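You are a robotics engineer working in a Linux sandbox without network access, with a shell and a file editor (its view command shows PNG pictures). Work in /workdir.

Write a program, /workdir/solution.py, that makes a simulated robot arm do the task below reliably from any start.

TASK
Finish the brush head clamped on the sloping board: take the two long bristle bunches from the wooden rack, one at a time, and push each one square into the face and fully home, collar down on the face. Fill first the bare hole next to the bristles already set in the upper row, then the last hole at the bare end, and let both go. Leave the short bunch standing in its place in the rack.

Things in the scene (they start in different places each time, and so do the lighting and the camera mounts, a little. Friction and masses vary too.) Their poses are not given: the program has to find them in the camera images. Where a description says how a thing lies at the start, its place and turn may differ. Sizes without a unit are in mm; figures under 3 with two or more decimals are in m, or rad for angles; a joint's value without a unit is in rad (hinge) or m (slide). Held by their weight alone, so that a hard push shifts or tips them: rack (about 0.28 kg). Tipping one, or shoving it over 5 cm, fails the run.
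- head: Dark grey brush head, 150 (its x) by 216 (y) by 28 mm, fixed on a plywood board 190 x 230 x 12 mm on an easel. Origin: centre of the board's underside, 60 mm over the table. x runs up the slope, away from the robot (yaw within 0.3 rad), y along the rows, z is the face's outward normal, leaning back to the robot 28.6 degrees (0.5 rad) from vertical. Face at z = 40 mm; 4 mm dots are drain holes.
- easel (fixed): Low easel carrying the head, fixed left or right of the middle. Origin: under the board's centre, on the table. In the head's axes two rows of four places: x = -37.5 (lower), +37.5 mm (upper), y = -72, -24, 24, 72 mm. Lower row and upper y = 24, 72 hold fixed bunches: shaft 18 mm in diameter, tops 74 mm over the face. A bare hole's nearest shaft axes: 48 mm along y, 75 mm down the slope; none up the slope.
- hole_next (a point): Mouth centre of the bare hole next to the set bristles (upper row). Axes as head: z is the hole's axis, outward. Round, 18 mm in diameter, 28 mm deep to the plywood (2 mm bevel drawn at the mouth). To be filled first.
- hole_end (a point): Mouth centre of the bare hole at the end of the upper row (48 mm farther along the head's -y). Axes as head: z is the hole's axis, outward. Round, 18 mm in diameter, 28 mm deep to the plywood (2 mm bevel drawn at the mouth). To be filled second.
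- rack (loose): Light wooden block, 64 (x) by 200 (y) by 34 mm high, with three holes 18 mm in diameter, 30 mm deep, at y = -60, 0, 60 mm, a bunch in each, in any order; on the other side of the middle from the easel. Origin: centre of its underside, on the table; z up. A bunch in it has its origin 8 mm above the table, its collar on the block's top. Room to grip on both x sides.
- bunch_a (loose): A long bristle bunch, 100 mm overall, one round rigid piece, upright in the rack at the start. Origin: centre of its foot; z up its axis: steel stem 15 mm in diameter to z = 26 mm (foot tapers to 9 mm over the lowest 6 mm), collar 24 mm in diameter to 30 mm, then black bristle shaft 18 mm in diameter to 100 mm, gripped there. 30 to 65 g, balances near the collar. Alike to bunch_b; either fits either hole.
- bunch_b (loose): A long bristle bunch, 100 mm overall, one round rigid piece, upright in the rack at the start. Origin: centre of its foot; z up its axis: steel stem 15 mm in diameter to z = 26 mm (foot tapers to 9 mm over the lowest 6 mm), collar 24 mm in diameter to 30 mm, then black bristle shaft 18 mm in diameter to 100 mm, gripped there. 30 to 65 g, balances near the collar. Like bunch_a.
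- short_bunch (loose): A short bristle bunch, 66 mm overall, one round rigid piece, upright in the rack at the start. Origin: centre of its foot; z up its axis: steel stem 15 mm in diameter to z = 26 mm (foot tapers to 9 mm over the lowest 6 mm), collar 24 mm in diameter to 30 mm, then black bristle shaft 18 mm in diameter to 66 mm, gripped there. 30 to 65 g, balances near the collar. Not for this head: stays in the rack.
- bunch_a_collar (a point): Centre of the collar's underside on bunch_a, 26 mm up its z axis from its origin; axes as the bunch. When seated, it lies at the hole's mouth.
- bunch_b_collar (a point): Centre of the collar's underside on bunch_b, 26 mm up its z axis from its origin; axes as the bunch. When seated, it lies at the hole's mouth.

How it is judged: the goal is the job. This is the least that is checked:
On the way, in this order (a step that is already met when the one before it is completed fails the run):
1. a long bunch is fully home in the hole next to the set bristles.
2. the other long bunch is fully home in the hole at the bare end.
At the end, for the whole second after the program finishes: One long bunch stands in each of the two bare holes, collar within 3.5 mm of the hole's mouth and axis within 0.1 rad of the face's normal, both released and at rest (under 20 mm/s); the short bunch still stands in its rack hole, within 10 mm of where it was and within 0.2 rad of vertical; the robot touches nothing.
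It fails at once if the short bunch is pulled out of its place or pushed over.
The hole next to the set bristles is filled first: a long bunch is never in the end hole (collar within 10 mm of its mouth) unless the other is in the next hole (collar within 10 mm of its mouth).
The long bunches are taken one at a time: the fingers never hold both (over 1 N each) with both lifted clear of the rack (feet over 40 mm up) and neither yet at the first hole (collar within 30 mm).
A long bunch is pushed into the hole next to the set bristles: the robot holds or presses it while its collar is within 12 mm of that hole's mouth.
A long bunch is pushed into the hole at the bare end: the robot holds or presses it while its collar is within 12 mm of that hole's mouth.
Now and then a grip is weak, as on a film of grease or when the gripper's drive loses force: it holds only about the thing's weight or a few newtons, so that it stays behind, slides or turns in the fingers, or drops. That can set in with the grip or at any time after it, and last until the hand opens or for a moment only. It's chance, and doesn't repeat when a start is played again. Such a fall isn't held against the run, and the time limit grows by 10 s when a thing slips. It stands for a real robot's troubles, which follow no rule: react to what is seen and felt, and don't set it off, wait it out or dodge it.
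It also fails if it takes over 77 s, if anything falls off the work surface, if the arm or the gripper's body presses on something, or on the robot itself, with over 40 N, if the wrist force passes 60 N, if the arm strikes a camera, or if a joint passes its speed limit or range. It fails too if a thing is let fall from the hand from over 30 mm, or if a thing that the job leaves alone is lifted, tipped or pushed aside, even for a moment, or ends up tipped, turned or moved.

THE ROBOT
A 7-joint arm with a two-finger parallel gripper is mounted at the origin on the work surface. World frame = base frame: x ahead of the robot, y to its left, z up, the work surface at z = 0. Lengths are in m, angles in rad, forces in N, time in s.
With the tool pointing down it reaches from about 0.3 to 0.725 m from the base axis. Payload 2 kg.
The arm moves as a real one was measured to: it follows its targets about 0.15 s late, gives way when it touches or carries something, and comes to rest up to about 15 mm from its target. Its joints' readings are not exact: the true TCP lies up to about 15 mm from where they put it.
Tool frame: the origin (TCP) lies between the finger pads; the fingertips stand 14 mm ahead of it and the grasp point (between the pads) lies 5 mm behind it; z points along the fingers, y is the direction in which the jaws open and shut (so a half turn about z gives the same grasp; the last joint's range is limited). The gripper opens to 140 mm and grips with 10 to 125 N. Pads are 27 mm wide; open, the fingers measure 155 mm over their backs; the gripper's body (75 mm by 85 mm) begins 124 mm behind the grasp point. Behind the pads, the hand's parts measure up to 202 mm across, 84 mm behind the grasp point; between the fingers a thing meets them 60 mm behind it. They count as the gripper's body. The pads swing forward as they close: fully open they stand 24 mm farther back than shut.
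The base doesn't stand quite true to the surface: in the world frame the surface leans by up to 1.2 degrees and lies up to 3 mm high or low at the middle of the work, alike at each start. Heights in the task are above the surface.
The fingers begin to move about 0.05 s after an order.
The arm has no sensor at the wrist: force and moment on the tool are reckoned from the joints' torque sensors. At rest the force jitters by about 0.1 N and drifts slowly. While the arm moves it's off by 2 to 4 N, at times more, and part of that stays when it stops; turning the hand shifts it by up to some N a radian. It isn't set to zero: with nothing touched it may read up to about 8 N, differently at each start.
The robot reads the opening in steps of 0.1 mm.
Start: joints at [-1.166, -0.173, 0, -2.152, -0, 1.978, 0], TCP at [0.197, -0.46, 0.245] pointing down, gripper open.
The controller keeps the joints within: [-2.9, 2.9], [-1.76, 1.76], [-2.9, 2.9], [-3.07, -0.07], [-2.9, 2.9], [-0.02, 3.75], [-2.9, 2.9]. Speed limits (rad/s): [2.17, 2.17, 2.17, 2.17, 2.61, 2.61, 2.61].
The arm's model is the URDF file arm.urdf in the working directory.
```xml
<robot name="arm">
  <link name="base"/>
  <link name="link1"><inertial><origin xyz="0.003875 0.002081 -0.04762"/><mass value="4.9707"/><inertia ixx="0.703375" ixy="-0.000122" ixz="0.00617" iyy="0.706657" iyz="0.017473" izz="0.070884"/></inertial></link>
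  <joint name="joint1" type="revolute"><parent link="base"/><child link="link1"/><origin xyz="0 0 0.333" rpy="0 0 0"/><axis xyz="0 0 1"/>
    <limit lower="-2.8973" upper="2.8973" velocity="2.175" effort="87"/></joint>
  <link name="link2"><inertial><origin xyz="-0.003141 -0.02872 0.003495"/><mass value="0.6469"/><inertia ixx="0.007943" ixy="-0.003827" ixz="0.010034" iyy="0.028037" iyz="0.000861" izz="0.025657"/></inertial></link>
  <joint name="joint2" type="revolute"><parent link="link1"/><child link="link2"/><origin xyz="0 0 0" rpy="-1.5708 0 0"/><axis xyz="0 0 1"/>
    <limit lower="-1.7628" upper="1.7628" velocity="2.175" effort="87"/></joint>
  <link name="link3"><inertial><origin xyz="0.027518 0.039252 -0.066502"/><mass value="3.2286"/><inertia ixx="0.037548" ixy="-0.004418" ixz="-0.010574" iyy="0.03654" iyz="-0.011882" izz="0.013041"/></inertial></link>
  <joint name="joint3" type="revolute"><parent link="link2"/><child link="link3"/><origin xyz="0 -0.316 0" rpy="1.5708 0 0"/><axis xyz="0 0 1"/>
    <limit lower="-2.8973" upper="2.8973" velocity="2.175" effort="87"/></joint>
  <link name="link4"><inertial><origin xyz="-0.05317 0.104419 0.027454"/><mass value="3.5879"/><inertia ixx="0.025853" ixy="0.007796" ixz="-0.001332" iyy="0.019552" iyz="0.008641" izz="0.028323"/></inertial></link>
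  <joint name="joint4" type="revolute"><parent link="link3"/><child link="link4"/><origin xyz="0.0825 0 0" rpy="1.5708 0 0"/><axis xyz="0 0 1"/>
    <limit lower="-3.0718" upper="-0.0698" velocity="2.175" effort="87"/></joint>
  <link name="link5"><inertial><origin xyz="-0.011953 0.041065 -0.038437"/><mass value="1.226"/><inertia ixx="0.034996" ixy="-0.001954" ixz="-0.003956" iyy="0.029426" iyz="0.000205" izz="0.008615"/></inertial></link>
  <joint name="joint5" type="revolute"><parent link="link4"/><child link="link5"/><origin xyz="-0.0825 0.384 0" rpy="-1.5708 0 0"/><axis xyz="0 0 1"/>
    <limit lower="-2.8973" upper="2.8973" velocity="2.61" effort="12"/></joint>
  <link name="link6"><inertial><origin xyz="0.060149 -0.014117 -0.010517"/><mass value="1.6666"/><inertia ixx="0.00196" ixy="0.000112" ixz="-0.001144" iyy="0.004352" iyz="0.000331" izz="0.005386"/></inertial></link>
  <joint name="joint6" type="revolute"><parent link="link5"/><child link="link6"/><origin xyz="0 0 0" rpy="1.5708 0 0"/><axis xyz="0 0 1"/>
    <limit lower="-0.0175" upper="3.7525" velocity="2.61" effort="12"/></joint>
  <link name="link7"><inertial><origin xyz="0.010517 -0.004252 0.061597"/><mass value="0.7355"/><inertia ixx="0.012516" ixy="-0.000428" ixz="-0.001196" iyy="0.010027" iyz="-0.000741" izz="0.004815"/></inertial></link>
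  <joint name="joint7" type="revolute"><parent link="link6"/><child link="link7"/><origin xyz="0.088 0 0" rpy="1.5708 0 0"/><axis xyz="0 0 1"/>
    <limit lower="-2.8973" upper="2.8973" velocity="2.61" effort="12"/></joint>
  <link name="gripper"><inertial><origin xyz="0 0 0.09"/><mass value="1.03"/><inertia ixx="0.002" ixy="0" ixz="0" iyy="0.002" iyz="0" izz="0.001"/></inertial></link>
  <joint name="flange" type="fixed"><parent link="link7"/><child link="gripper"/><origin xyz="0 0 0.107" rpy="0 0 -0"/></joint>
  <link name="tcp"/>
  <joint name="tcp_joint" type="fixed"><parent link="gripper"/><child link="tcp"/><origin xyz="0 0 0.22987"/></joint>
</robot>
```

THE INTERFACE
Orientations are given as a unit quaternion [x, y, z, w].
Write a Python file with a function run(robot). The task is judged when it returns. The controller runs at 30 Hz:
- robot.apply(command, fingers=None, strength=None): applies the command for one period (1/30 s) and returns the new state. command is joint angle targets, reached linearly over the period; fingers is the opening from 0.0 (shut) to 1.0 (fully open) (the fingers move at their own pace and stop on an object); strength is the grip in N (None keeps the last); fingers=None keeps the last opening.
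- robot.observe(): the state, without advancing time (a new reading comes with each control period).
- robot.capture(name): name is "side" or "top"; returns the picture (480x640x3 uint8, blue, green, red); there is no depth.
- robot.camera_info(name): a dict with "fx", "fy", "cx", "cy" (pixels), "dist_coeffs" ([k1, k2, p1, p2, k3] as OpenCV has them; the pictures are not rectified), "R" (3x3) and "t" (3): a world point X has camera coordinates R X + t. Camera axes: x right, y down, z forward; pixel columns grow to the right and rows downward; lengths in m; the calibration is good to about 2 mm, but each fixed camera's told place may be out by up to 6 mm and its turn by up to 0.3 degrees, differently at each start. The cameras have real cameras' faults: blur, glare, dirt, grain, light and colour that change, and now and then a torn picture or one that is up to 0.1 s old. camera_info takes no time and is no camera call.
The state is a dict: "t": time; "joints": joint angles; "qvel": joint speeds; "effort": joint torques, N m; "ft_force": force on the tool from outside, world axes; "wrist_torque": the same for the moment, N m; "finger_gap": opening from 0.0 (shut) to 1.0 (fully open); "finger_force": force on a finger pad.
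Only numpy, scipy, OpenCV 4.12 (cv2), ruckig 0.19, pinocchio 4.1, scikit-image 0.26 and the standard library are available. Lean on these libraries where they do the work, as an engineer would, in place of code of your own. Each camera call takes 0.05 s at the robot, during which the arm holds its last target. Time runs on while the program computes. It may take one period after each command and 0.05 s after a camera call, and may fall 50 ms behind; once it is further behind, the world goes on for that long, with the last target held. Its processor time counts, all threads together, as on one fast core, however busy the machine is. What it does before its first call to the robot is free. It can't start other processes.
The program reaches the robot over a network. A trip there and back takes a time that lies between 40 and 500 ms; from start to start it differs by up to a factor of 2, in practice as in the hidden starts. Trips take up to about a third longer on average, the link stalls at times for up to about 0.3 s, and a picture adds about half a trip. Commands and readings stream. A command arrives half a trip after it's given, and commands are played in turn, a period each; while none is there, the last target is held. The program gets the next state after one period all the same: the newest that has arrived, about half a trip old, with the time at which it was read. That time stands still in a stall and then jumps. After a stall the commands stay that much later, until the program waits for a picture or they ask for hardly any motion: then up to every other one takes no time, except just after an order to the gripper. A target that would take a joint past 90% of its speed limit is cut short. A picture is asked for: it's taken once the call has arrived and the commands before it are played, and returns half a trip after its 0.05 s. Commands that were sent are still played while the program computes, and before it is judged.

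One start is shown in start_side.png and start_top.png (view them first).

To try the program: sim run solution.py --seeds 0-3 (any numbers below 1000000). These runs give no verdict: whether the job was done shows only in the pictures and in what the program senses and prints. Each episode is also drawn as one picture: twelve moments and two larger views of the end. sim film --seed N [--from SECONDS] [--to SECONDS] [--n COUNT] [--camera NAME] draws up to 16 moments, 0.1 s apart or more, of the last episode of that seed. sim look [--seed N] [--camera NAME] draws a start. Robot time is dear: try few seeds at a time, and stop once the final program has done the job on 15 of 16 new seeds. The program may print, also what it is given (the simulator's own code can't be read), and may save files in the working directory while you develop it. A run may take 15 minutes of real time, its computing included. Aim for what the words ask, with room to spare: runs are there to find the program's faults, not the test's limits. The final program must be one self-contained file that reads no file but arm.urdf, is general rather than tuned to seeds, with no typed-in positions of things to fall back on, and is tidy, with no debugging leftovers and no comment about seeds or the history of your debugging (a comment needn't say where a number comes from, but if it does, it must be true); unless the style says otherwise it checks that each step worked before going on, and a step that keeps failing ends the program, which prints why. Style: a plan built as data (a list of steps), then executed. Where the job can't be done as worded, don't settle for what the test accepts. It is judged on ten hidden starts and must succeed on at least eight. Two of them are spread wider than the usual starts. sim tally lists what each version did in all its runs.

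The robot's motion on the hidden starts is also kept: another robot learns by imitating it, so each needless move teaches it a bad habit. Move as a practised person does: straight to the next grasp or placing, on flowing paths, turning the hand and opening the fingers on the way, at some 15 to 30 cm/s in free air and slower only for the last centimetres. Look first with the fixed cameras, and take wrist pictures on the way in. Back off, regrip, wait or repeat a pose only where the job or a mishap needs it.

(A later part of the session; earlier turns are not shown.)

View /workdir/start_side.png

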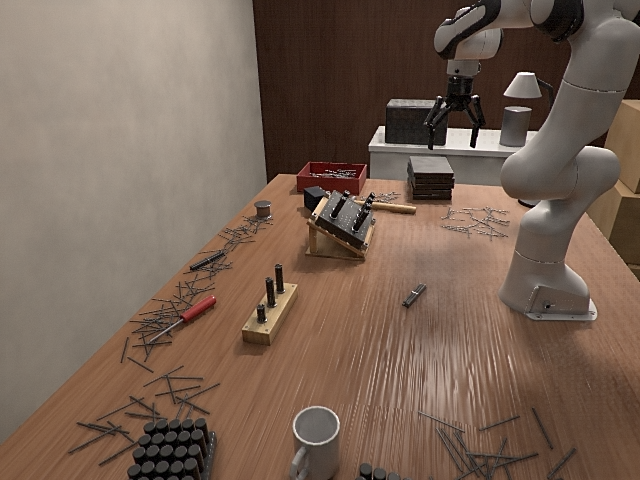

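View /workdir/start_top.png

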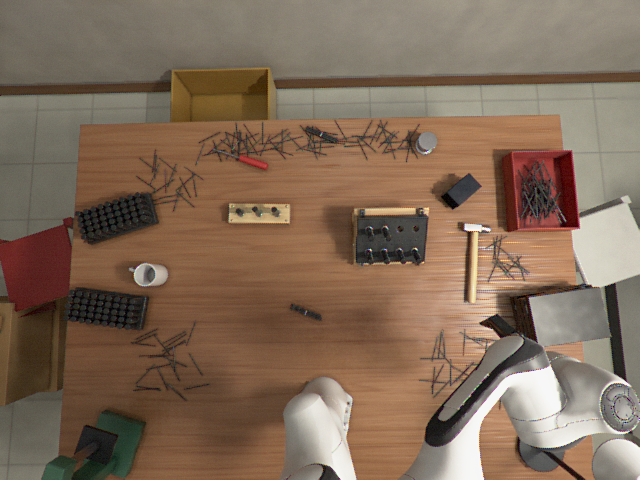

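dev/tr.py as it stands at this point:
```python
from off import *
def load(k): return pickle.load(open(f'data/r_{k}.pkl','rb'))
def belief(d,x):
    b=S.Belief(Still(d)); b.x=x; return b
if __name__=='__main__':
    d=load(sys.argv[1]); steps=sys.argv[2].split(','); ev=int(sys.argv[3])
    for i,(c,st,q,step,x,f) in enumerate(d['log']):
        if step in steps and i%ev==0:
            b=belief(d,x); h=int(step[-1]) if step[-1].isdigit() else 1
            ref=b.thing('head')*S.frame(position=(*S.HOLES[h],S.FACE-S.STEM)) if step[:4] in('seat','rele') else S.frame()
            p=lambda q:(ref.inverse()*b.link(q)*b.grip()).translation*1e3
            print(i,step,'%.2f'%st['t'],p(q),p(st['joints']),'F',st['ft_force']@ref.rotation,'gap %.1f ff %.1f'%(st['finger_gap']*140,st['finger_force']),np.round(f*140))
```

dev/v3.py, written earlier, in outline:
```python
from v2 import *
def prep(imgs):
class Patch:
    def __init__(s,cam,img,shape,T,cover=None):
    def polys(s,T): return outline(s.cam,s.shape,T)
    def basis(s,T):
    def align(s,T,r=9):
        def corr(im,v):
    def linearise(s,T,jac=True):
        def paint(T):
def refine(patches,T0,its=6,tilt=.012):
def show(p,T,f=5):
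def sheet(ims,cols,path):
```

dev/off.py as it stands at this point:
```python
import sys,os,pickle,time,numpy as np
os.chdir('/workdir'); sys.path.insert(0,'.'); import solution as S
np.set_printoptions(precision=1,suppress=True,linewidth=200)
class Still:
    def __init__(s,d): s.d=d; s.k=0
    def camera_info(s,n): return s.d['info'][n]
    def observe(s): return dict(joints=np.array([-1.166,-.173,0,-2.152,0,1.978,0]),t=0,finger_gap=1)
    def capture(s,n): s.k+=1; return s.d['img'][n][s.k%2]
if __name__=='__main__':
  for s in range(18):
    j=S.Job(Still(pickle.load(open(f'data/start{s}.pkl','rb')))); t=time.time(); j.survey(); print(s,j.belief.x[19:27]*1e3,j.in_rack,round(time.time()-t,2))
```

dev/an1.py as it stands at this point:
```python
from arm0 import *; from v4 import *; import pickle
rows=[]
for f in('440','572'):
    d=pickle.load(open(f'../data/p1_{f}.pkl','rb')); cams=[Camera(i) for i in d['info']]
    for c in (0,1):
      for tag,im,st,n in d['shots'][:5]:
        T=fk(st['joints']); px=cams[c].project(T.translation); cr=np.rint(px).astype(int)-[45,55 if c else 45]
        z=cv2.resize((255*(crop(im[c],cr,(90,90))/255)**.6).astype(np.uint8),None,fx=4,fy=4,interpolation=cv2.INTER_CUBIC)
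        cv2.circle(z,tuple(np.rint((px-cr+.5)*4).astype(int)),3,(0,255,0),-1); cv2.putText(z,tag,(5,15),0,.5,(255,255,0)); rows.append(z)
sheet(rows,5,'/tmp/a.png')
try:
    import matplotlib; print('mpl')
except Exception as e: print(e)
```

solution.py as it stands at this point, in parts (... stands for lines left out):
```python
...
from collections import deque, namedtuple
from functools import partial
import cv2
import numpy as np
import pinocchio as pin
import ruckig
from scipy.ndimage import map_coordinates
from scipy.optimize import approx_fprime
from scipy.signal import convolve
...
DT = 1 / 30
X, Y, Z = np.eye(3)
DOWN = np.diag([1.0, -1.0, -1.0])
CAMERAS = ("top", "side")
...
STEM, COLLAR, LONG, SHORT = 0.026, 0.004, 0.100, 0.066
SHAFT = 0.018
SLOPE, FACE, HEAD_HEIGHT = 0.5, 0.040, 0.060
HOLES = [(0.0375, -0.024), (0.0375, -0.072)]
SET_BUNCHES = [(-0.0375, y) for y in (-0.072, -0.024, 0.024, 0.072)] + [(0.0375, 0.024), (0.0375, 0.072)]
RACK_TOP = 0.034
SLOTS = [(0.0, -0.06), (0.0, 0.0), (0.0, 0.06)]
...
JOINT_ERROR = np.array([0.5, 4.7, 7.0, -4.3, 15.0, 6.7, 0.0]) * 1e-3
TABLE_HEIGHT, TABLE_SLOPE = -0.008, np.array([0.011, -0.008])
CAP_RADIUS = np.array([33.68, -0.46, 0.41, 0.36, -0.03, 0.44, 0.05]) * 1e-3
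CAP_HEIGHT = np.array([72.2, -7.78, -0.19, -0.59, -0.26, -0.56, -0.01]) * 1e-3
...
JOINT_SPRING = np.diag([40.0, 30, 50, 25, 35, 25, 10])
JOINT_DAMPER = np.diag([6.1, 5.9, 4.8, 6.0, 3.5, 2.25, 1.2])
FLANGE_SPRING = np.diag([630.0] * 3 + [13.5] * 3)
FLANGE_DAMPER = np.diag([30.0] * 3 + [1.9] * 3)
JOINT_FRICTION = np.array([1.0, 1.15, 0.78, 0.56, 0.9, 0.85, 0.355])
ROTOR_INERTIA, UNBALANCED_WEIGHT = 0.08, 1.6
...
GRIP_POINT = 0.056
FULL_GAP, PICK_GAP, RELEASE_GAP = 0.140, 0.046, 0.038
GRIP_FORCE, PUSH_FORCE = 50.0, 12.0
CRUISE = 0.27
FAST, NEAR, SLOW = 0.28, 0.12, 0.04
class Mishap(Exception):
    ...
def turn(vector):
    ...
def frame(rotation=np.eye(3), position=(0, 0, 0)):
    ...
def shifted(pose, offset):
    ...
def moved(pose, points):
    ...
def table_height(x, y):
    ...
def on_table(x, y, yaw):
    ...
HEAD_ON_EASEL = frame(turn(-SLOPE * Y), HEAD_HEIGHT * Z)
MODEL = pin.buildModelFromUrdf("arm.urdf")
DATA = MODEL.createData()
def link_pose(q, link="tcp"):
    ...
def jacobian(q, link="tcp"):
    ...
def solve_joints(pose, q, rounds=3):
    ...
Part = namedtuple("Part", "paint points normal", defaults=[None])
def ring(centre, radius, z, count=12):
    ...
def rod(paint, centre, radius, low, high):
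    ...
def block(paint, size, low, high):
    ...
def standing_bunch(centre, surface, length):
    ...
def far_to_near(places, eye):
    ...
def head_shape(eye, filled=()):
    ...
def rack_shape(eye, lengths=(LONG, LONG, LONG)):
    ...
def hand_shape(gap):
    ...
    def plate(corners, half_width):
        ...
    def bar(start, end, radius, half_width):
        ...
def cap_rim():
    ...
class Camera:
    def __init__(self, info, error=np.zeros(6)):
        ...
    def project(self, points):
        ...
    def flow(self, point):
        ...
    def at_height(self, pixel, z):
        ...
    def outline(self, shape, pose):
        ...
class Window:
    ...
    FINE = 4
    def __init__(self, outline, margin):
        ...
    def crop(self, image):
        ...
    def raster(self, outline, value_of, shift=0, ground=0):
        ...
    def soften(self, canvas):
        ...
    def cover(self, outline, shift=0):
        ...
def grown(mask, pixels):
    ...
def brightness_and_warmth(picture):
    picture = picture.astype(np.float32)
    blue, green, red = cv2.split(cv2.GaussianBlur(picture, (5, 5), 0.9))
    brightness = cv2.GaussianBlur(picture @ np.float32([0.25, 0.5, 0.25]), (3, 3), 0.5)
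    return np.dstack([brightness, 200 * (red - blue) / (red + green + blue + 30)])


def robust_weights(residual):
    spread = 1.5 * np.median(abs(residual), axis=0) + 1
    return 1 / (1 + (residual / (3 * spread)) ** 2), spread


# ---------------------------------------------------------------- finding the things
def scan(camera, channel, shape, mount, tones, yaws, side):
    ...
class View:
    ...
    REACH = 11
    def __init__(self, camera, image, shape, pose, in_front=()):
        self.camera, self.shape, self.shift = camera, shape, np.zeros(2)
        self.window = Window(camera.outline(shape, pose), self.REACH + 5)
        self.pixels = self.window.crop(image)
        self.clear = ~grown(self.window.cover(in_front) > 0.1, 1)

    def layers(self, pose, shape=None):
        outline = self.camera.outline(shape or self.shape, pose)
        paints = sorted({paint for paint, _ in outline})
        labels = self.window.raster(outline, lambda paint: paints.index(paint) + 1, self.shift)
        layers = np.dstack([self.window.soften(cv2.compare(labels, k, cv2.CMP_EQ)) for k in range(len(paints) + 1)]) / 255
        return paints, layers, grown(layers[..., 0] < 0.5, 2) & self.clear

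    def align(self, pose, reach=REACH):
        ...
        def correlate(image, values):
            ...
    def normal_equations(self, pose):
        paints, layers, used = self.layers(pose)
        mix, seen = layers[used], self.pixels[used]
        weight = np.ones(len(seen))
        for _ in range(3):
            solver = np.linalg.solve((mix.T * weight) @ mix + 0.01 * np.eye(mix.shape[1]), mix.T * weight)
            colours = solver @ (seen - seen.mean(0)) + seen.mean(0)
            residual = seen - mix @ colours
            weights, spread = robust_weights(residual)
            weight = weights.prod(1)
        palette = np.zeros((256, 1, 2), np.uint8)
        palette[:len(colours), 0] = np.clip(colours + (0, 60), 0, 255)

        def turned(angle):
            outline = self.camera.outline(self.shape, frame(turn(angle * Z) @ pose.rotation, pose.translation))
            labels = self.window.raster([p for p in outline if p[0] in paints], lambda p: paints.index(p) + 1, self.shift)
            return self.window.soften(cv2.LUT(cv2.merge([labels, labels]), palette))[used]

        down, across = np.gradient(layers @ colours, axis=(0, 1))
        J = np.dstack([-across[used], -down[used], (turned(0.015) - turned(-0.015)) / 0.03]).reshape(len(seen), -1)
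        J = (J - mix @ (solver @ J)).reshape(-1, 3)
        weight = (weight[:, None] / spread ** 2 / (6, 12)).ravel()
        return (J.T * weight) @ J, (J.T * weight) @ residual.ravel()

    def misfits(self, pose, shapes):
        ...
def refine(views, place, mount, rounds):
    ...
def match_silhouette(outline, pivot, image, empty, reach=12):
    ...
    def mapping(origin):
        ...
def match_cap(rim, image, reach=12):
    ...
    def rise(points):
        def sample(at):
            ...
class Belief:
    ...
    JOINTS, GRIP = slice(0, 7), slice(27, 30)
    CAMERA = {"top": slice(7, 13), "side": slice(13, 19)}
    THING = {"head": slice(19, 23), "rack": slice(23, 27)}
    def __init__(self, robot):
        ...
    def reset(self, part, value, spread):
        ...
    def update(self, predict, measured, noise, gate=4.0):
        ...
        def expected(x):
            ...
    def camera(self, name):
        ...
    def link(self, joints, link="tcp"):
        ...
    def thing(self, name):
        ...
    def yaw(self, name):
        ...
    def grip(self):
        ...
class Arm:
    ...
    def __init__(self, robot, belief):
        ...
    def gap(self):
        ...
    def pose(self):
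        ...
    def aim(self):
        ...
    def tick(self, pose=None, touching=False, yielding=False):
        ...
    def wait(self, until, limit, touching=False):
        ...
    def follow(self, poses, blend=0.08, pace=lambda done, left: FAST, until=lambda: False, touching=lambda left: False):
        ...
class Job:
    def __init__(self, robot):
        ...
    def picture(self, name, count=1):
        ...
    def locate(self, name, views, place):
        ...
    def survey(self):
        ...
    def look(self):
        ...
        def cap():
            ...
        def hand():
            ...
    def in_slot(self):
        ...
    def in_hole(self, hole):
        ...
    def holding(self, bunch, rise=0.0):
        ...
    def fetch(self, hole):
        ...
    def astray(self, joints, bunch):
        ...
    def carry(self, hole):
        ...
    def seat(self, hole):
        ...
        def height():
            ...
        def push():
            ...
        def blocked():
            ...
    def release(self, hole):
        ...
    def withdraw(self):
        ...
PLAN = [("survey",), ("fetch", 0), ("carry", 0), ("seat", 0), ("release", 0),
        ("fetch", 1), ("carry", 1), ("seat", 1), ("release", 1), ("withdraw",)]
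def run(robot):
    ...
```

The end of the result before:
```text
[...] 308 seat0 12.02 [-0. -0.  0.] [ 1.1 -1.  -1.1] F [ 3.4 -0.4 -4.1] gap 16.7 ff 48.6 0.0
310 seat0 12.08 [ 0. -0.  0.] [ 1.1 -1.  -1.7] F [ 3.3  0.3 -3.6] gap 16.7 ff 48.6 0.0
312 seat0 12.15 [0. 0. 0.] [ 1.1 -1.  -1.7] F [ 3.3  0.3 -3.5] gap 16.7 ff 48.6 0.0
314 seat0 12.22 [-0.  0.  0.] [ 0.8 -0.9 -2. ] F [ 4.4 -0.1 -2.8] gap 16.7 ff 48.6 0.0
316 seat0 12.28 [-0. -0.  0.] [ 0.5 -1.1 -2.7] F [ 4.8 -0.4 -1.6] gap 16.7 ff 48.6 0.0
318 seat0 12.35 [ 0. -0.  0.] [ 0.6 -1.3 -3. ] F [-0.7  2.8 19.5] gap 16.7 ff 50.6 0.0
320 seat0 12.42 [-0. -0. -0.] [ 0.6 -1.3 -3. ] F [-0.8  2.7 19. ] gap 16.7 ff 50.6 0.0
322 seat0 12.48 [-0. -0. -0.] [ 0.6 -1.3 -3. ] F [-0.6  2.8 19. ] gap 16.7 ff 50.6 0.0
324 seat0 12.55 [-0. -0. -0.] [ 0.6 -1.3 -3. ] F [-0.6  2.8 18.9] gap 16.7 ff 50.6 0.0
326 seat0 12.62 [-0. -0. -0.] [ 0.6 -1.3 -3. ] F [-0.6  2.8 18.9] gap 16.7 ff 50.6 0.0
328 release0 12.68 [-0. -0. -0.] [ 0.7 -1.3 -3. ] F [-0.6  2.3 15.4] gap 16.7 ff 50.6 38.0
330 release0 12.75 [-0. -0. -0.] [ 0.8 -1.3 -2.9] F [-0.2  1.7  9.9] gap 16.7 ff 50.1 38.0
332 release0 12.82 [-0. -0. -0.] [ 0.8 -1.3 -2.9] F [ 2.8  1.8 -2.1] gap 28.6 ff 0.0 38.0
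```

```bash
cd /workdir; cat > dev/sh.py <<'E'
from tr import *; import cv2
from v3 import sheet
def zoom(im,c,w,h,f,polys=()):
    cr=np.rint(c).astype(int)-[w//2,h//2]
    z=cv2.warpAffine(im,np.c_[np.eye(2),-cr],(w,h)); z=cv2.resize((255*(z/255)**.6).astype(np.uint8),None,fx=f,fy=f,interpolation=cv2.INTER_CUBIC)
    for n,px in polys: cv2.polylines(z,[cv2.convexHull(np.rint(((px-cr+.5)*f-.5)*16).astype(np.int32))],True,(0,255,0),1,cv2.LINE_AA,4)
    return z
if __name__=='__main__':
  out=[]
  for k in sys.argv[2:]:
    d=load(k)
    for s in d['shots'][6:]:
        if s['step'] not in sys.argv[1].split(','): continue
        b=belief(d,d['x']); cam=b.camera(s['cam']); T=b.link(s['st']['joints'])
        z=zoom(s['im'],cam.project(T.act(np.array([0,0,.06]))),90,120,4); cv2.putText(z,s['step'],(5,15),0,.5,(255,255,0)); out.append(z)
  sheet(out,6,'/tmp/a.png')
E
cd dev; python3 sh.py carry0,carry1,withdraw 115287845 138348972
```

View /tmp/a.png

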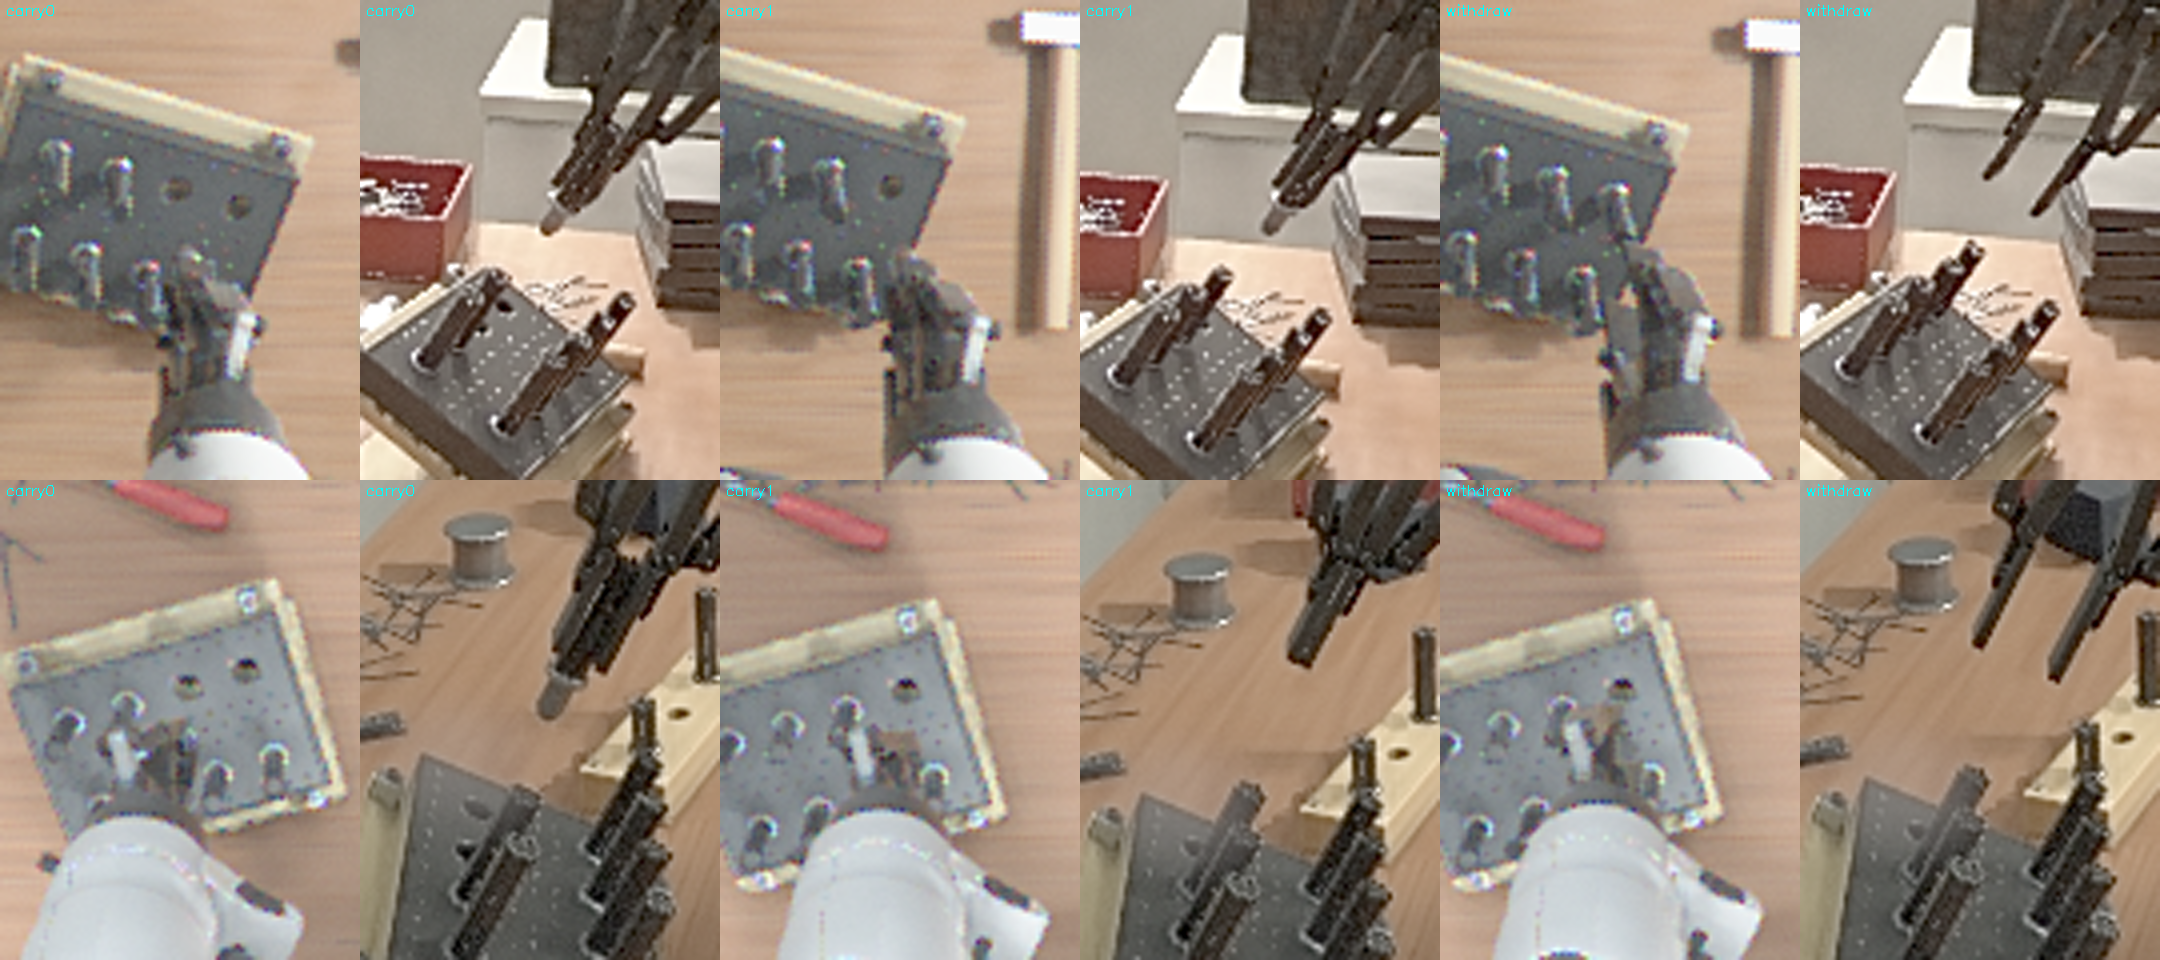

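```bash
cd /workdir/dev; cat > sv.py <<'E'
from sh import *
out=[]
loc=S.Job.locate
def l2(self,name,views,place):
    if name=='head':
        for v,c in zip(views,S.CAMERAS):
            T=S.on_table(*place)*S.HEAD_ON_EASEL; im=np.mean(self.robot.d['img'][c],0)
            o=[(n,p+v.shift) for n,p in v.camera.outline(v.shape,T) if n in('hole','crown','head 4')]
            out.append(zoom(im,v.camera.project(T.act(np.array([0,0,.05]))),100,100,5,o))
    r=loc(self,name,views,place); print(name,r,[v.shift for v in views]); return r
S.Job.locate=l2
for s in map(int,sys.argv[1:]):
    j=S.Job(Still(pickle.load(open(f'data/start{s}.pkl','rb'))))
    try: j.survey()
    except S.Mishap as e: print(e)
sheet(out,4,'/tmp/a.png')
E
OMP_NUM_THREADS=1 python3 sv.py 15 0 4 6 17 11
```

View /tmp/a.png

```text
head True [array([2.3, 3.1]), array([-3.3,  3.3])]
rack False [array([ 0.2, -0.4]), array([0.3, 0.4])]
the rack and its bunches were not made out
head True [array([ 0.6, -1.4]), array([1.1, 1.9])]
rack True [array([ 0.5, -1.5]), array([1. , 1.3])]
head True [array([0.6, 0.8]), array([-0.8,  1.1])]
rack True [array([0.9, 0.8]), array([-0.7,  0.9])]
head True [array([-0.1,  0.1]), array([-0. , -0.3])]
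rack True [array([0.5, 0.6]), array([-0.4,  0.4])]
head True [array([-0.8,  0.6]), array([-0.4, -2.2])]
rack True [array([-1.8,  1.4]), array([-0.7, -2. ])]
head True [array([-0.2,  2.1]), array([-2. , -1.2])]
rack True [array([-0.3,  2.8]), array([-1.7, -0.9])]
```

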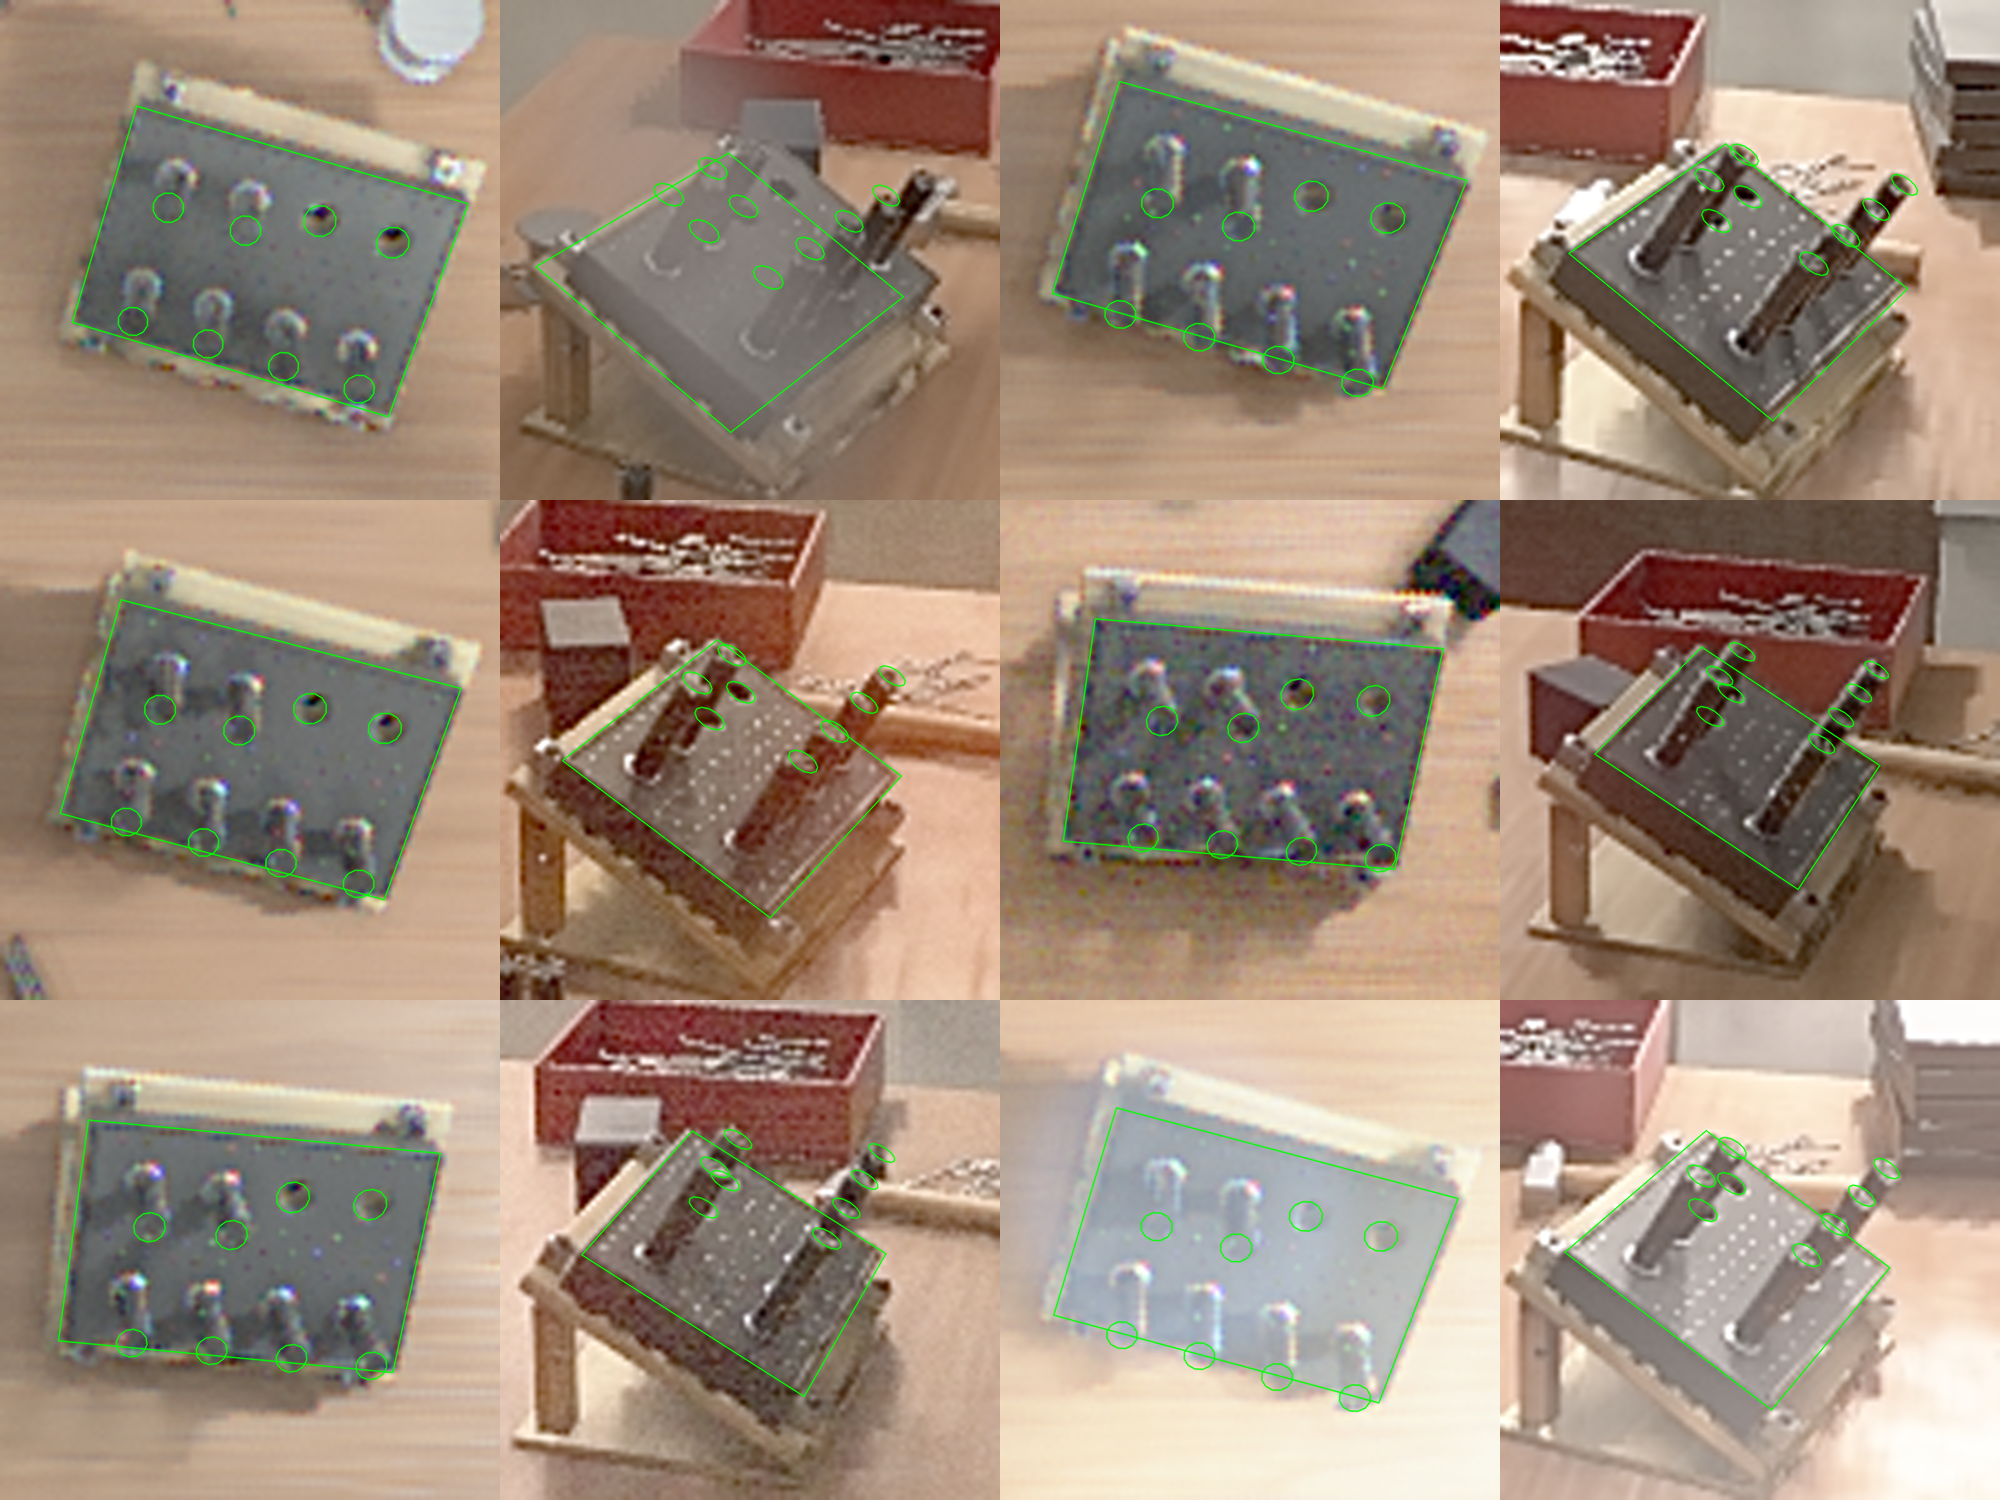

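```bash
cd /workdir; python3 - <<'E'
s=open('solution.py').read()
s=s.replace('''def robust_weights(''','''HP = [3.0]
def detail(image):
    """The image without its slow shading."""
    return image - cv2.GaussianBlur(image, (0, 0), HP[0]) if HP[0] else image - image.mean((0,1))


def robust_weights(''')
s=s.replace("self.pixels = self.window.crop(image)","self.pixels = detail(self.window.crop(image))")
s=s.replace("return paints, layers, grown(","return paints, detail(layers), grown(")
s=s.replace("colours = solver @ (seen - seen.mean(0)) + seen.mean(0)","colours = solver @ seen")
s=s.replace("np.clip(colours + (0, 60), 0, 255)","np.clip(colours + 128, 0, 255)")
s=s.replace("return self.window.soften(cv2.LUT(cv2.merge([labels, labels]), palette))[used]","return detail(self.window.soften(cv2.LUT(cv2.merge([labels, labels]), palette)))[used]")
open('solution.py','w').write(s)
E
cd dev; cat > sv2.py <<'E'
from sh import *
S.HP[0]=float(sys.argv[1]); res=[];sh={}
def l2(self,name,views,place):
    sh[name]=(np.array(place),np.ravel([v.shift for v in views])); return loc(self,name,views,place) or True
loc=S.Job.locate; S.Job.locate=l2
up=S.Belief.update
def u2(self,p,m,n,**k):
    return up(self,p,m,n,gate=100)
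S.Belief.update=u2
for s in range(18):
    j=S.Job(Still(pickle.load(open(f'data/start{s}.pkl','rb')))); j.survey(); d=sh['head'][1]-sh['rack'][1]
    res.append(np.r_[sh['head'][0]*1e3,sh['rack'][0]*1e3,d[2]-d[0]*0,d[3]])
np.save(f'/tmp/hp{sys.argv[1]}.npy',res); r=np.array(res); print(sys.argv[1],r[:,6],r[:,7],np.median(abs(r[:,6:]),0)*100)
E
export OMP_NUM_THREADS=1; for h in 0 1.5 2.5 4; do python3 sv2.py $h & done; wait; python3 -c "
import numpy as np; np.set_printoptions(precision=1,suppress=True,linewidth=200)
a=np.load('/tmp/hp2.5.npy'); print(np.hstack([(np.load(f'/tmp/hp{h}.npy')-a)[:,:6] for h in ('0','1.5','4')]))"
```

```text
4 [-0.2 -0.  -0.3  0.  -0.3  0.3  0.5  0.1  0.2  0.5 -0.3 -0.4  0.4  0.   0.2  0.2  0.5  0.1] [ 0.5 -1.   0.5  0.6  0.3 -0.7 -0.5  0.3  0.1 -0.2  0.5  0.2  0.1 -0.7 -0.7  0.2 -0.4  0.2] [24.5 40.6]
1.5 [ 3.6 -0.1 -0.3 -0.1 -0.4  0.3  0.3  0.1  0.1  0.6 -0.3 -0.4  0.4  0.1  0.2  0.2  0.4 -0. ] [-6.8 -0.9  0.5  0.6  0.4 -0.7 -0.5  0.2  0.1 -0.4  0.5  0.3 -0.1 -0.8 -0.8  0.3 -0.4  0.7] [28.2 51.4]
0 [ 0.1  0.2 -0.3  0.2 -0.2  0.7  0.9  0.3 -0.2  0.7 -0.4 -0.4  0.5 -0.1  0.3 -1.7  1.   0.3] [ 0.4 -0.4  0.2  1.   0.3 -0.6 -0.6  0.6 -0.1 -0.1 -0.4 -0.5  0.4 -0.6 -0.7  6.2 -0.5 -0.1] [30.8 48.3]
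2.5 [ 3.6 -0.  -0.3 -0.1 -0.4  0.3  0.4  0.1  0.2  0.6 -0.3 -0.4  0.4  0.   0.2  0.2  0.4 -0. ] [-6.9 -0.9  0.5  0.6  0.3 -0.7 -0.4  0.3  0.1 -0.3  0.5  0.2  0.  -0.8 -0.8  0.2 -0.4  0.5] [31.7 44.9]
[[ -0.4   1.7   5.9 -14.2 -24.   13.4  -0.1  -0.2  -0.2   0.2  -0.2  -5.2   0.1   0.2   1.7 -13.4 -24.9  14.6]
 [  0.6  -0.4  -1.3  -0.6   0.1   3.    0.1  -0.1   1.    0.   -0.3  -0.2  -0.    0.   -0.2  -0.1   0.2   0.3]
 [ -0.7   2.    2.8  -0.7   0.5  -2.9  -0.1  -0.1   0.3   0.1  -0.1  -0.5   0.    0.1   1.3  -0.2   0.   -0.5]
 [ -0.2   1.6   1.9  -0.4   0.9  -1.3  -0.1   0.2   0.6  -0.   -0.2   0.3   0.1   0.   -0.3  -0.1   0.2  -0.2]
 [ -1.2   2.6  -0.7  -0.6   0.5   2.8  -0.2  -0.3   0.    0.   -0.1   1.    0.1  -0.1  -0.3  -0.2   0.1  -1.3]
 [  0.6   1.1   5.   -0.5   1.    8.4   0.2  -0.2   2.5  -0.   -0.2  -1.9   0.2   0.3   0.9  -0.    0.3   1.6]
 [ -2.2   1.4  -3.2  -0.7   0.2  -1.5   0.1  -0.1   0.5   0.1   0.2   0.3  -0.    0.1   0.2  -0.2  -0.1  -1.1]
 [ -0.7   1.6   1.8  -0.5   0.5   1.4  -0.1   0.2   0.7   0.2  -0.3  -0.3   0.1  -0.    0.8  -0.2   0.1   0.7]
 [ -0.1   1.8   1.8  -0.7  -0.   -0.5  -0.2  -0.3  -1.8   0.2   0.1   0.5   0.1   0.1   0.   -0.3  -0.1   0.6]
 [  0.1   0.6   1.   -0.3   1.   -4.5  -0.1  -0.1  -0.9  -0.   -0.2   0.1   0.1   0.    0.    0.    0.2  -0.1]
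 [ -1.3   2.4   0.1  -0.4   0.4   1.3  -0.1  -0.2  -0.7  -0.1   0.2   0.1   0.    0.1   0.7  -0.1   0.1   0.6]
 [ -0.3   3.2   6.8  -0.4   1.5  -3.1  -0.2  -0.3  -0.9   0.    0.   -0.    0.    0.2   0.5  -0.1   0.1  -0.3]
 [  0.7   0.3   1.4  -0.2   1.3   3.6  -0.1   0.    0.3  -0.1  -0.1  -1.7   0.2  -0.    0.1   0.    0.3   1.5]
 [ -0.5   1.4   5.7  -0.3   0.9   1.1  -0.1   0.    0.4  -0.1  -0.2   0.6   0.1   0.2   1.2  -0.1   0.1  -0.1]
 [ -0.3   1.   -2.4  -0.1   0.7  -0.1  -0.    0.   -1.    0.1  -0.4  -0.7   0.1   0.   -0.3   0.    0.1  -0.6]
 [  3.8  12.2  -5.   -0.4   0.1   2.3  -0.   -0.   -0.5   0.   -0.1   0.2  -0.1   0.    0.7  -0.2   0.1  -0.2]
 [  1.2   1.4   5.4  -0.7   0.8   1.5   0.   -0.3   0.6   0.1  -0.3   1.3   0.1   0.4   0.4  -0.1   0.3   0.6]
 [ -1.4   1.8  -1.1  -0.8   0.9   1.7  -0.2  -0.3  -1.6   0.2  -0.5  -0.8   0.1   0.2   0.2  -0.3   0.3   0.2]]
```

```bash
cd /workdir; cat > solution.py <<'E'
"""Set the two long bristle bunches from the rack into the brush head.

The holes forgive about 4 mm, while the cameras' mounts and the arm's joint readings are each out by
more than that. So the head, the rack, the gripper (side camera) and the cap on top of the wrist (top
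camera) are all fitted in the pictures, and one Kalman filter ties them together. The last word on
whether a bunch is home is had by touch. PLAN, at the end of the file, lists the steps.

Units are m, rad, N and s. A bunch's frame has its origin at the foot and z up the shaft.
"""
from collections import Counter, deque, namedtuple
from functools import partial
from itertools import product

import cv2
import numpy as np
import pinocchio as pin
import ruckig
from scipy.ndimage import map_coordinates
from scipy.optimize import approx_fprime
from scipy.signal import convolve
from scipy.special import softmax

cv2.setNumThreads(1)

DT = 1 / 30
X, Y, Z = np.eye(3)
DOWN = np.diag([1.0, -1.0, -1.0])
CAMERAS = ("top", "side")

# The things' sizes, each in its own frame.
STEM, COLLAR, LONG, SHORT = 0.026, 0.004, 0.100, 0.066
STEM_RADIUS, COLLAR_RADIUS, SHAFT_RADIUS = 0.0075, 0.012, 0.009
SLOPE, FACE, HEAD_HEIGHT = 0.5, 0.040, 0.060
HOLES = [(0.0375, -0.024), (0.0375, -0.072)]  # in the order of filling
SET_BUNCHES = [(-0.0375, y) for y in (-0.072, -0.024, 0.024, 0.072)] + [(0.0375, 0.024), (0.0375, 0.072)]
RACK_TOP = 0.034
SLOTS = [(0.0, -0.06), (0.0, 0.0), (0.0, 0.06)]

# The cell, calibrated with the cameras. The joint errors are only the filter's first guess.
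JOINT_ERROR = np.array([0.5, 4.7, 7.0, -4.3, 15.0, 6.7, 0.0]) * 1e-3
TABLE_HEIGHT, TABLE_SLOPE = -0.008, np.array([0.011, -0.008])  # height under the base; rise along x and y
CAP_RADIUS = np.array([33.68, -0.46, 0.41, 0.36, -0.03, 0.44, 0.05]) * 1e-3  # Fourier series round the rim
CAP_HEIGHT = np.array([72.2, -7.78, -0.19, -0.59, -0.26, -0.56, -0.01]) * 1e-3

# The arm's drives, fitted to its recorded motion.
JOINT_SPRING = np.diag([40.0, 30, 50, 25, 35, 25, 10])
JOINT_DAMPER = np.diag([6.1, 5.9, 4.8, 6.0, 3.5, 2.25, 1.2])
FLANGE_SPRING = np.diag([630.0] * 3 + [13.5] * 3)
FLANGE_DAMPER = np.diag([30.0] * 3 + [1.9] * 3)
JOINT_FRICTION = np.array([1.0, 1.15, 0.78, 0.56, 0.9, 0.85, 0.355])
ROTOR_INERTIA, UNBALANCED_WEIGHT = 0.08, 1.6

# How the job is done.
PIVOT = 0.072  # height on a bunch of the middle of the pads' contact
GRIP_HEIGHT = 0.056  # of the TCP: so deep that fingers which slip come to bear on the collar
FULL_GAP, OPEN_GAP, NARROW_GAP, EMPTY_GAP = 0.140, 0.042, 0.034, 0.010
GRIP_FORCE, PUSH_FORCE, TOUCH_FORCE = 50.0, 9.0, 6.0
CRUISE = 0.27  # TCP height at which a hanging bunch clears the set ones
HOVER = STEM + 0.095  # how far a bunch is from home when it is looked at
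FAST, GENTLE, SLOW = 0.28, 0.10, 0.05


class Mishap(Exception):
    """A step did not work. `resume` is the action to go back to, or None if nothing can be done."""

    def __init__(self, why, resume=None):
        super().__init__(why)
        self.resume = resume


# ---------------------------------------------------------------- geometry

def turn(vector):
    return pin.exp3(np.asarray(vector, float))


def frame(rotation=np.eye(3), position=(0, 0, 0)):
    return pin.SE3(np.array(rotation, float), np.array(position, float))


def shifted(pose, offset):
    return frame(pose.rotation, pose.translation + offset)


def raised(pose, height):
    """The pose moved straight up to at least this height."""
    return shifted(pose, max(height - pose.translation[2], 0) * Z)


def moved(pose, points):
    return np.asarray(points) @ pose.rotation.T + pose.translation


def lattice(*axes):
    return np.stack(np.meshgrid(*axes, indexing="ij"), -1).reshape(-1, len(axes))


def table_height(x, y):
    return TABLE_HEIGHT + TABLE_SLOPE[0] * x + TABLE_SLOPE[1] * y


def on_table(x, y, yaw):
    lean = turn([TABLE_SLOPE[1], -TABLE_SLOPE[0], 0])
    return frame(lean @ turn(yaw * Z), (x, y, table_height(x, y)))


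MOUNT = {"head": frame(turn(-SLOPE * Y), HEAD_HEIGHT * Z), "rack": frame()}
UPRIGHT_HOLD = frame(DOWN, (GRIP_HEIGHT - PIVOT) * Z)

MODEL = pin.buildModelFromUrdf("arm.urdf")
DATA = MODEL.createData()


def link_pose(q, link="tcp"):
    pin.framesForwardKinematics(MODEL, DATA, q)
    return DATA.oMf[MODEL.getFrameId(link)].copy()


def jacobian(q, link="tcp"):
    return pin.computeFrameJacobian(MODEL, DATA, q, MODEL.getFrameId(link), pin.LOCAL_WORLD_ALIGNED)


def solve_joints(pose, q, rounds=3):
    """Newton steps from q towards the pose. Joint 3 stays as it is, which keeps the elbow up."""
    for _ in range(rounds):
        now = link_pose(q)
        error = np.r_[pose.translation - now.translation, pin.log3(pose.rotation @ now.rotation.T), 0]
        J = np.vstack([jacobian(q), np.eye(7)[2]])
        step = np.linalg.solve(J.T @ J + 1e-5 * np.eye(7), J.T @ error)
        q = q + step / max(1, abs(step).max() / 0.4)
    return q


def joints_through(poses):
    """Joints for each of a run of poses, or None if one is out of reach or near a limit or a singularity."""
    x, y, _ = poses[0].translation
    q, solved = np.array([np.arctan2(y, x), 0.2, 0, -2.0, 0, 2.2, 0]), []
    spin = link_pose(q).rotation.T @ poses[0].rotation
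    q[6] = np.arctan2(spin[1, 0] - spin[0, 1], spin[0, 0] + spin[1, 1])
    for pose in poses:
        q = solve_joints(pose, q, 8 if solved else 16)
        if not solved:
            q[6] = (q[6] + np.pi) % (2 * np.pi) - np.pi
        room = min((q - MODEL.lowerPositionLimit).min(), (MODEL.upperPositionLimit - q).min())
        ease = np.linalg.svd(np.delete(jacobian(q), 2, axis=1), compute_uv=False)[-1]
        if room < 0.15 or ease < 0.06 or not link_pose(q).isApprox(pose, 1e-3):
            return None
        solved.append(q)
    return solved


# ---------------------------------------------------------------- shapes

Part = namedtuple("Part", "paint points normal", defaults=[None])  # convex; a flat face has a normal


def ring(centre, radius, z, count=12):
    """A polygon with the area of the circle."""
    angle = np.linspace(0, 2 * np.pi, count, endpoint=False)
    radius = radius * np.sqrt(angle[1] / np.sin(angle[1]))
    return np.c_[centre[0] + radius * np.cos(angle), centre[1] + radius * np.sin(angle), np.full(count, z)]


def rod(paint, centre, radius, low, high):
    return Part(paint, np.r_[ring(centre, radius, low), ring(centre, radius, high)])


def block(paint, length, width, low, high):
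    corners = lattice((-length / 2, length / 2), (-width / 2, width / 2), (low, high))
    return [Part(f"{paint} {k}", corners[corners @ normal == (corners @ normal).max()], normal)
            for k, normal in enumerate((X, -X, Y, -Y, Z))]


def standing_bunches(eye, surface, lengths):
    """Bunches standing in a surface, given as {place: length}, farthest from the eye first."""
    parts = []
    for place in sorted(lengths, key=lambda place: -np.hypot(*(eye[:2] - place))):
        top = surface + lengths[place] - STEM
        parts += [rod("collar", place, COLLAR_RADIUS, surface, surface + COLLAR),
                  rod("shaft", place, SHAFT_RADIUS, surface + COLLAR, top),
                  rod("crown", place, SHAFT_RADIUS, top, top)]
    return parts


def head_shape(eye, filled=0):
    return (block("board", 0.19, 0.23, 0, 0.012) + block("head", 0.15, 0.216, 0.012, FACE)
            + [rod("hole", hole, 0.010, FACE, FACE) for hole in HOLES]
            + standing_bunches(eye, FACE, dict.fromkeys(SET_BUNCHES + HOLES[:filled], LONG)))


def rack_shape(eye, stock=None):
    stock = dict.fromkeys(SLOTS, LONG) if stock is None else stock
    return (block("rack", 0.064, 0.2, 0, RACK_TOP) + [rod("hole", slot, 0.009, RACK_TOP, RACK_TOP) for slot in SLOTS]
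            + standing_bunches(eye, RACK_TOP, stock))


def hand_shape(gap):
    """The gripper's body and the links of its two fingers, in the tool frame."""
    def plate(corners, half_width):
        return np.array([[x, y, z] for y, z in corners for x in (-half_width, half_width)])

    def bar(start, end, radius, half_width):
        return plate(np.r_[ring(start, radius, 0, 8), ring(end, radius, 0, 8)][:, :2], half_width)

    swing = np.arcsin((gap / 2 - 0.005) / 0.1)
    link = 0.1 * np.array([np.sin(swing), np.cos(swing)])
    inner, outer = np.array([0.0127, -0.156]), np.array([0.0306, -0.1625])
    knuckle = outer + 0.0317 * np.array([np.sin(swing + 0.93), np.cos(swing + 0.93)])
    bend = 0.78 * knuckle + 0.22 * (outer + link) - 0.03 * np.array([link[1], -link[0]])
    pad, tip = gap / 2, inner[1] + link[1] + 0.0705
    finger = [plate(lattice((pad, pad + 0.0075), (tip, tip - 0.065)), 0.0135),
              plate(lattice((pad + 0.007, pad + 0.013), (tip - 0.034, tip - 0.07)), 0.008),
              bar(inner, inner + link, 0.006, 0.0135), bar(inner, inner + 0.4 * link, 0.006, 0.0185),
              bar(knuckle, bend, 0.006, 0.0135), bar(bend, outer + link, 0.006, 0.0135),
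              bar(outer + link, inner + link, 0.005, 0.008), bar(outer, knuckle, 0.006, 0.005)]
    palm = plate([(k * y, z) for k in (-1, 1) for y, z in ((0.035, -0.18), (0.0425, -0.162), (0.016, -0.129))], 0.012)
    pieces = finger + [piece * (1, -1, 1) for piece in finger] + [palm]
    return [Part("hand", piece) for piece in pieces] + [rod("hand", (0, 0), 0.0372, -0.225, -0.181)]


def arm_shape(q, gap):
    """The gripper, and the links drawn generously, in the world frame."""
    tool = link_pose(q)
    ball = lattice(*[(-1, -0.4, 0.4, 1)] * 3)
    ball = 0.09 * ball / np.linalg.norm(ball, axis=1)[:, None]
    spine = [link_pose(q, link).translation for link in ("base", "link2", "link3", "link4", "link5", "link7")]
    return ([Part("hand", moved(tool, part.points)) for part in hand_shape(gap)]
            + [Part("wrist", moved(tool, rod("wrist", (0, 0), 0.08, -0.42, -0.24).points))]
            + [Part("link", np.r_[a + ball, b + ball]) for a, b in zip(spine, spine[1:])])


def cap_rim():
    """The rim of the dark cap on top of the wrist, in link 6."""
    angle = np.linspace(0, 2 * np.pi, 48, endpoint=False)
    waves = np.array([np.ones_like(angle)] + [wave(k * angle) for k in (1, 2, 3) for wave in (np.cos, np.sin)])
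    radius = CAP_RADIUS @ waves
    return np.c_[0.088 + radius * np.cos(angle), CAP_HEIGHT @ waves, radius * np.sin(angle)]


# ---------------------------------------------------------------- cameras and pictures

class Camera:
    """A camera as told, corrected by `error`: a shift and a small turn."""

    def __init__(self, info, error):
        self.K = np.array([[info["fx"], 0, info["cx"]], [0, info["fy"], info["cy"]], [0, 0, 1]])
        self.distortion = np.array(info["dist_coeffs"], float)
        told = np.array(info["R"], float)
        self.centre = error[:3] - told.T @ np.array(info["t"], float)
        self.R = turn(error[3:]) @ told
        self.model = (pin.log3(self.R), -self.R @ self.centre, self.K, self.distortion)

    def project(self, points):
        points = np.array(points, float)
        return cv2.projectPoints(points.reshape(-1, 3), *self.model)[0].reshape(points.shape[:-1] + (2,))

    def flow(self, point):
        """Pixels per metre of the point's motion, 2 x 3."""
        return cv2.projectPoints(np.array([point], float), *self.model)[1][:, 3:6] @ self.R

    def at_height(self, pixel, z):
        ray = self.R.T @ np.append(cv2.undistortPoints(np.array([[pixel]], float), self.K, self.distortion), 1)
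        return self.centre + ray * (z - self.centre[2]) / ray[2]

    def outline(self, shape, pose=frame()):
        """[(paint, pixels)] of a list of parts, or of a function that gives them for a viewpoint."""
        eye = pose.actInv(self.centre)
        parts = shape(eye) if callable(shape) else shape
        parts = [part for part in parts if part.normal is None or part.normal @ (eye - part.points[0]) > 0]
        pixels = self.project(moved(pose, np.concatenate([part.points for part in parts])))
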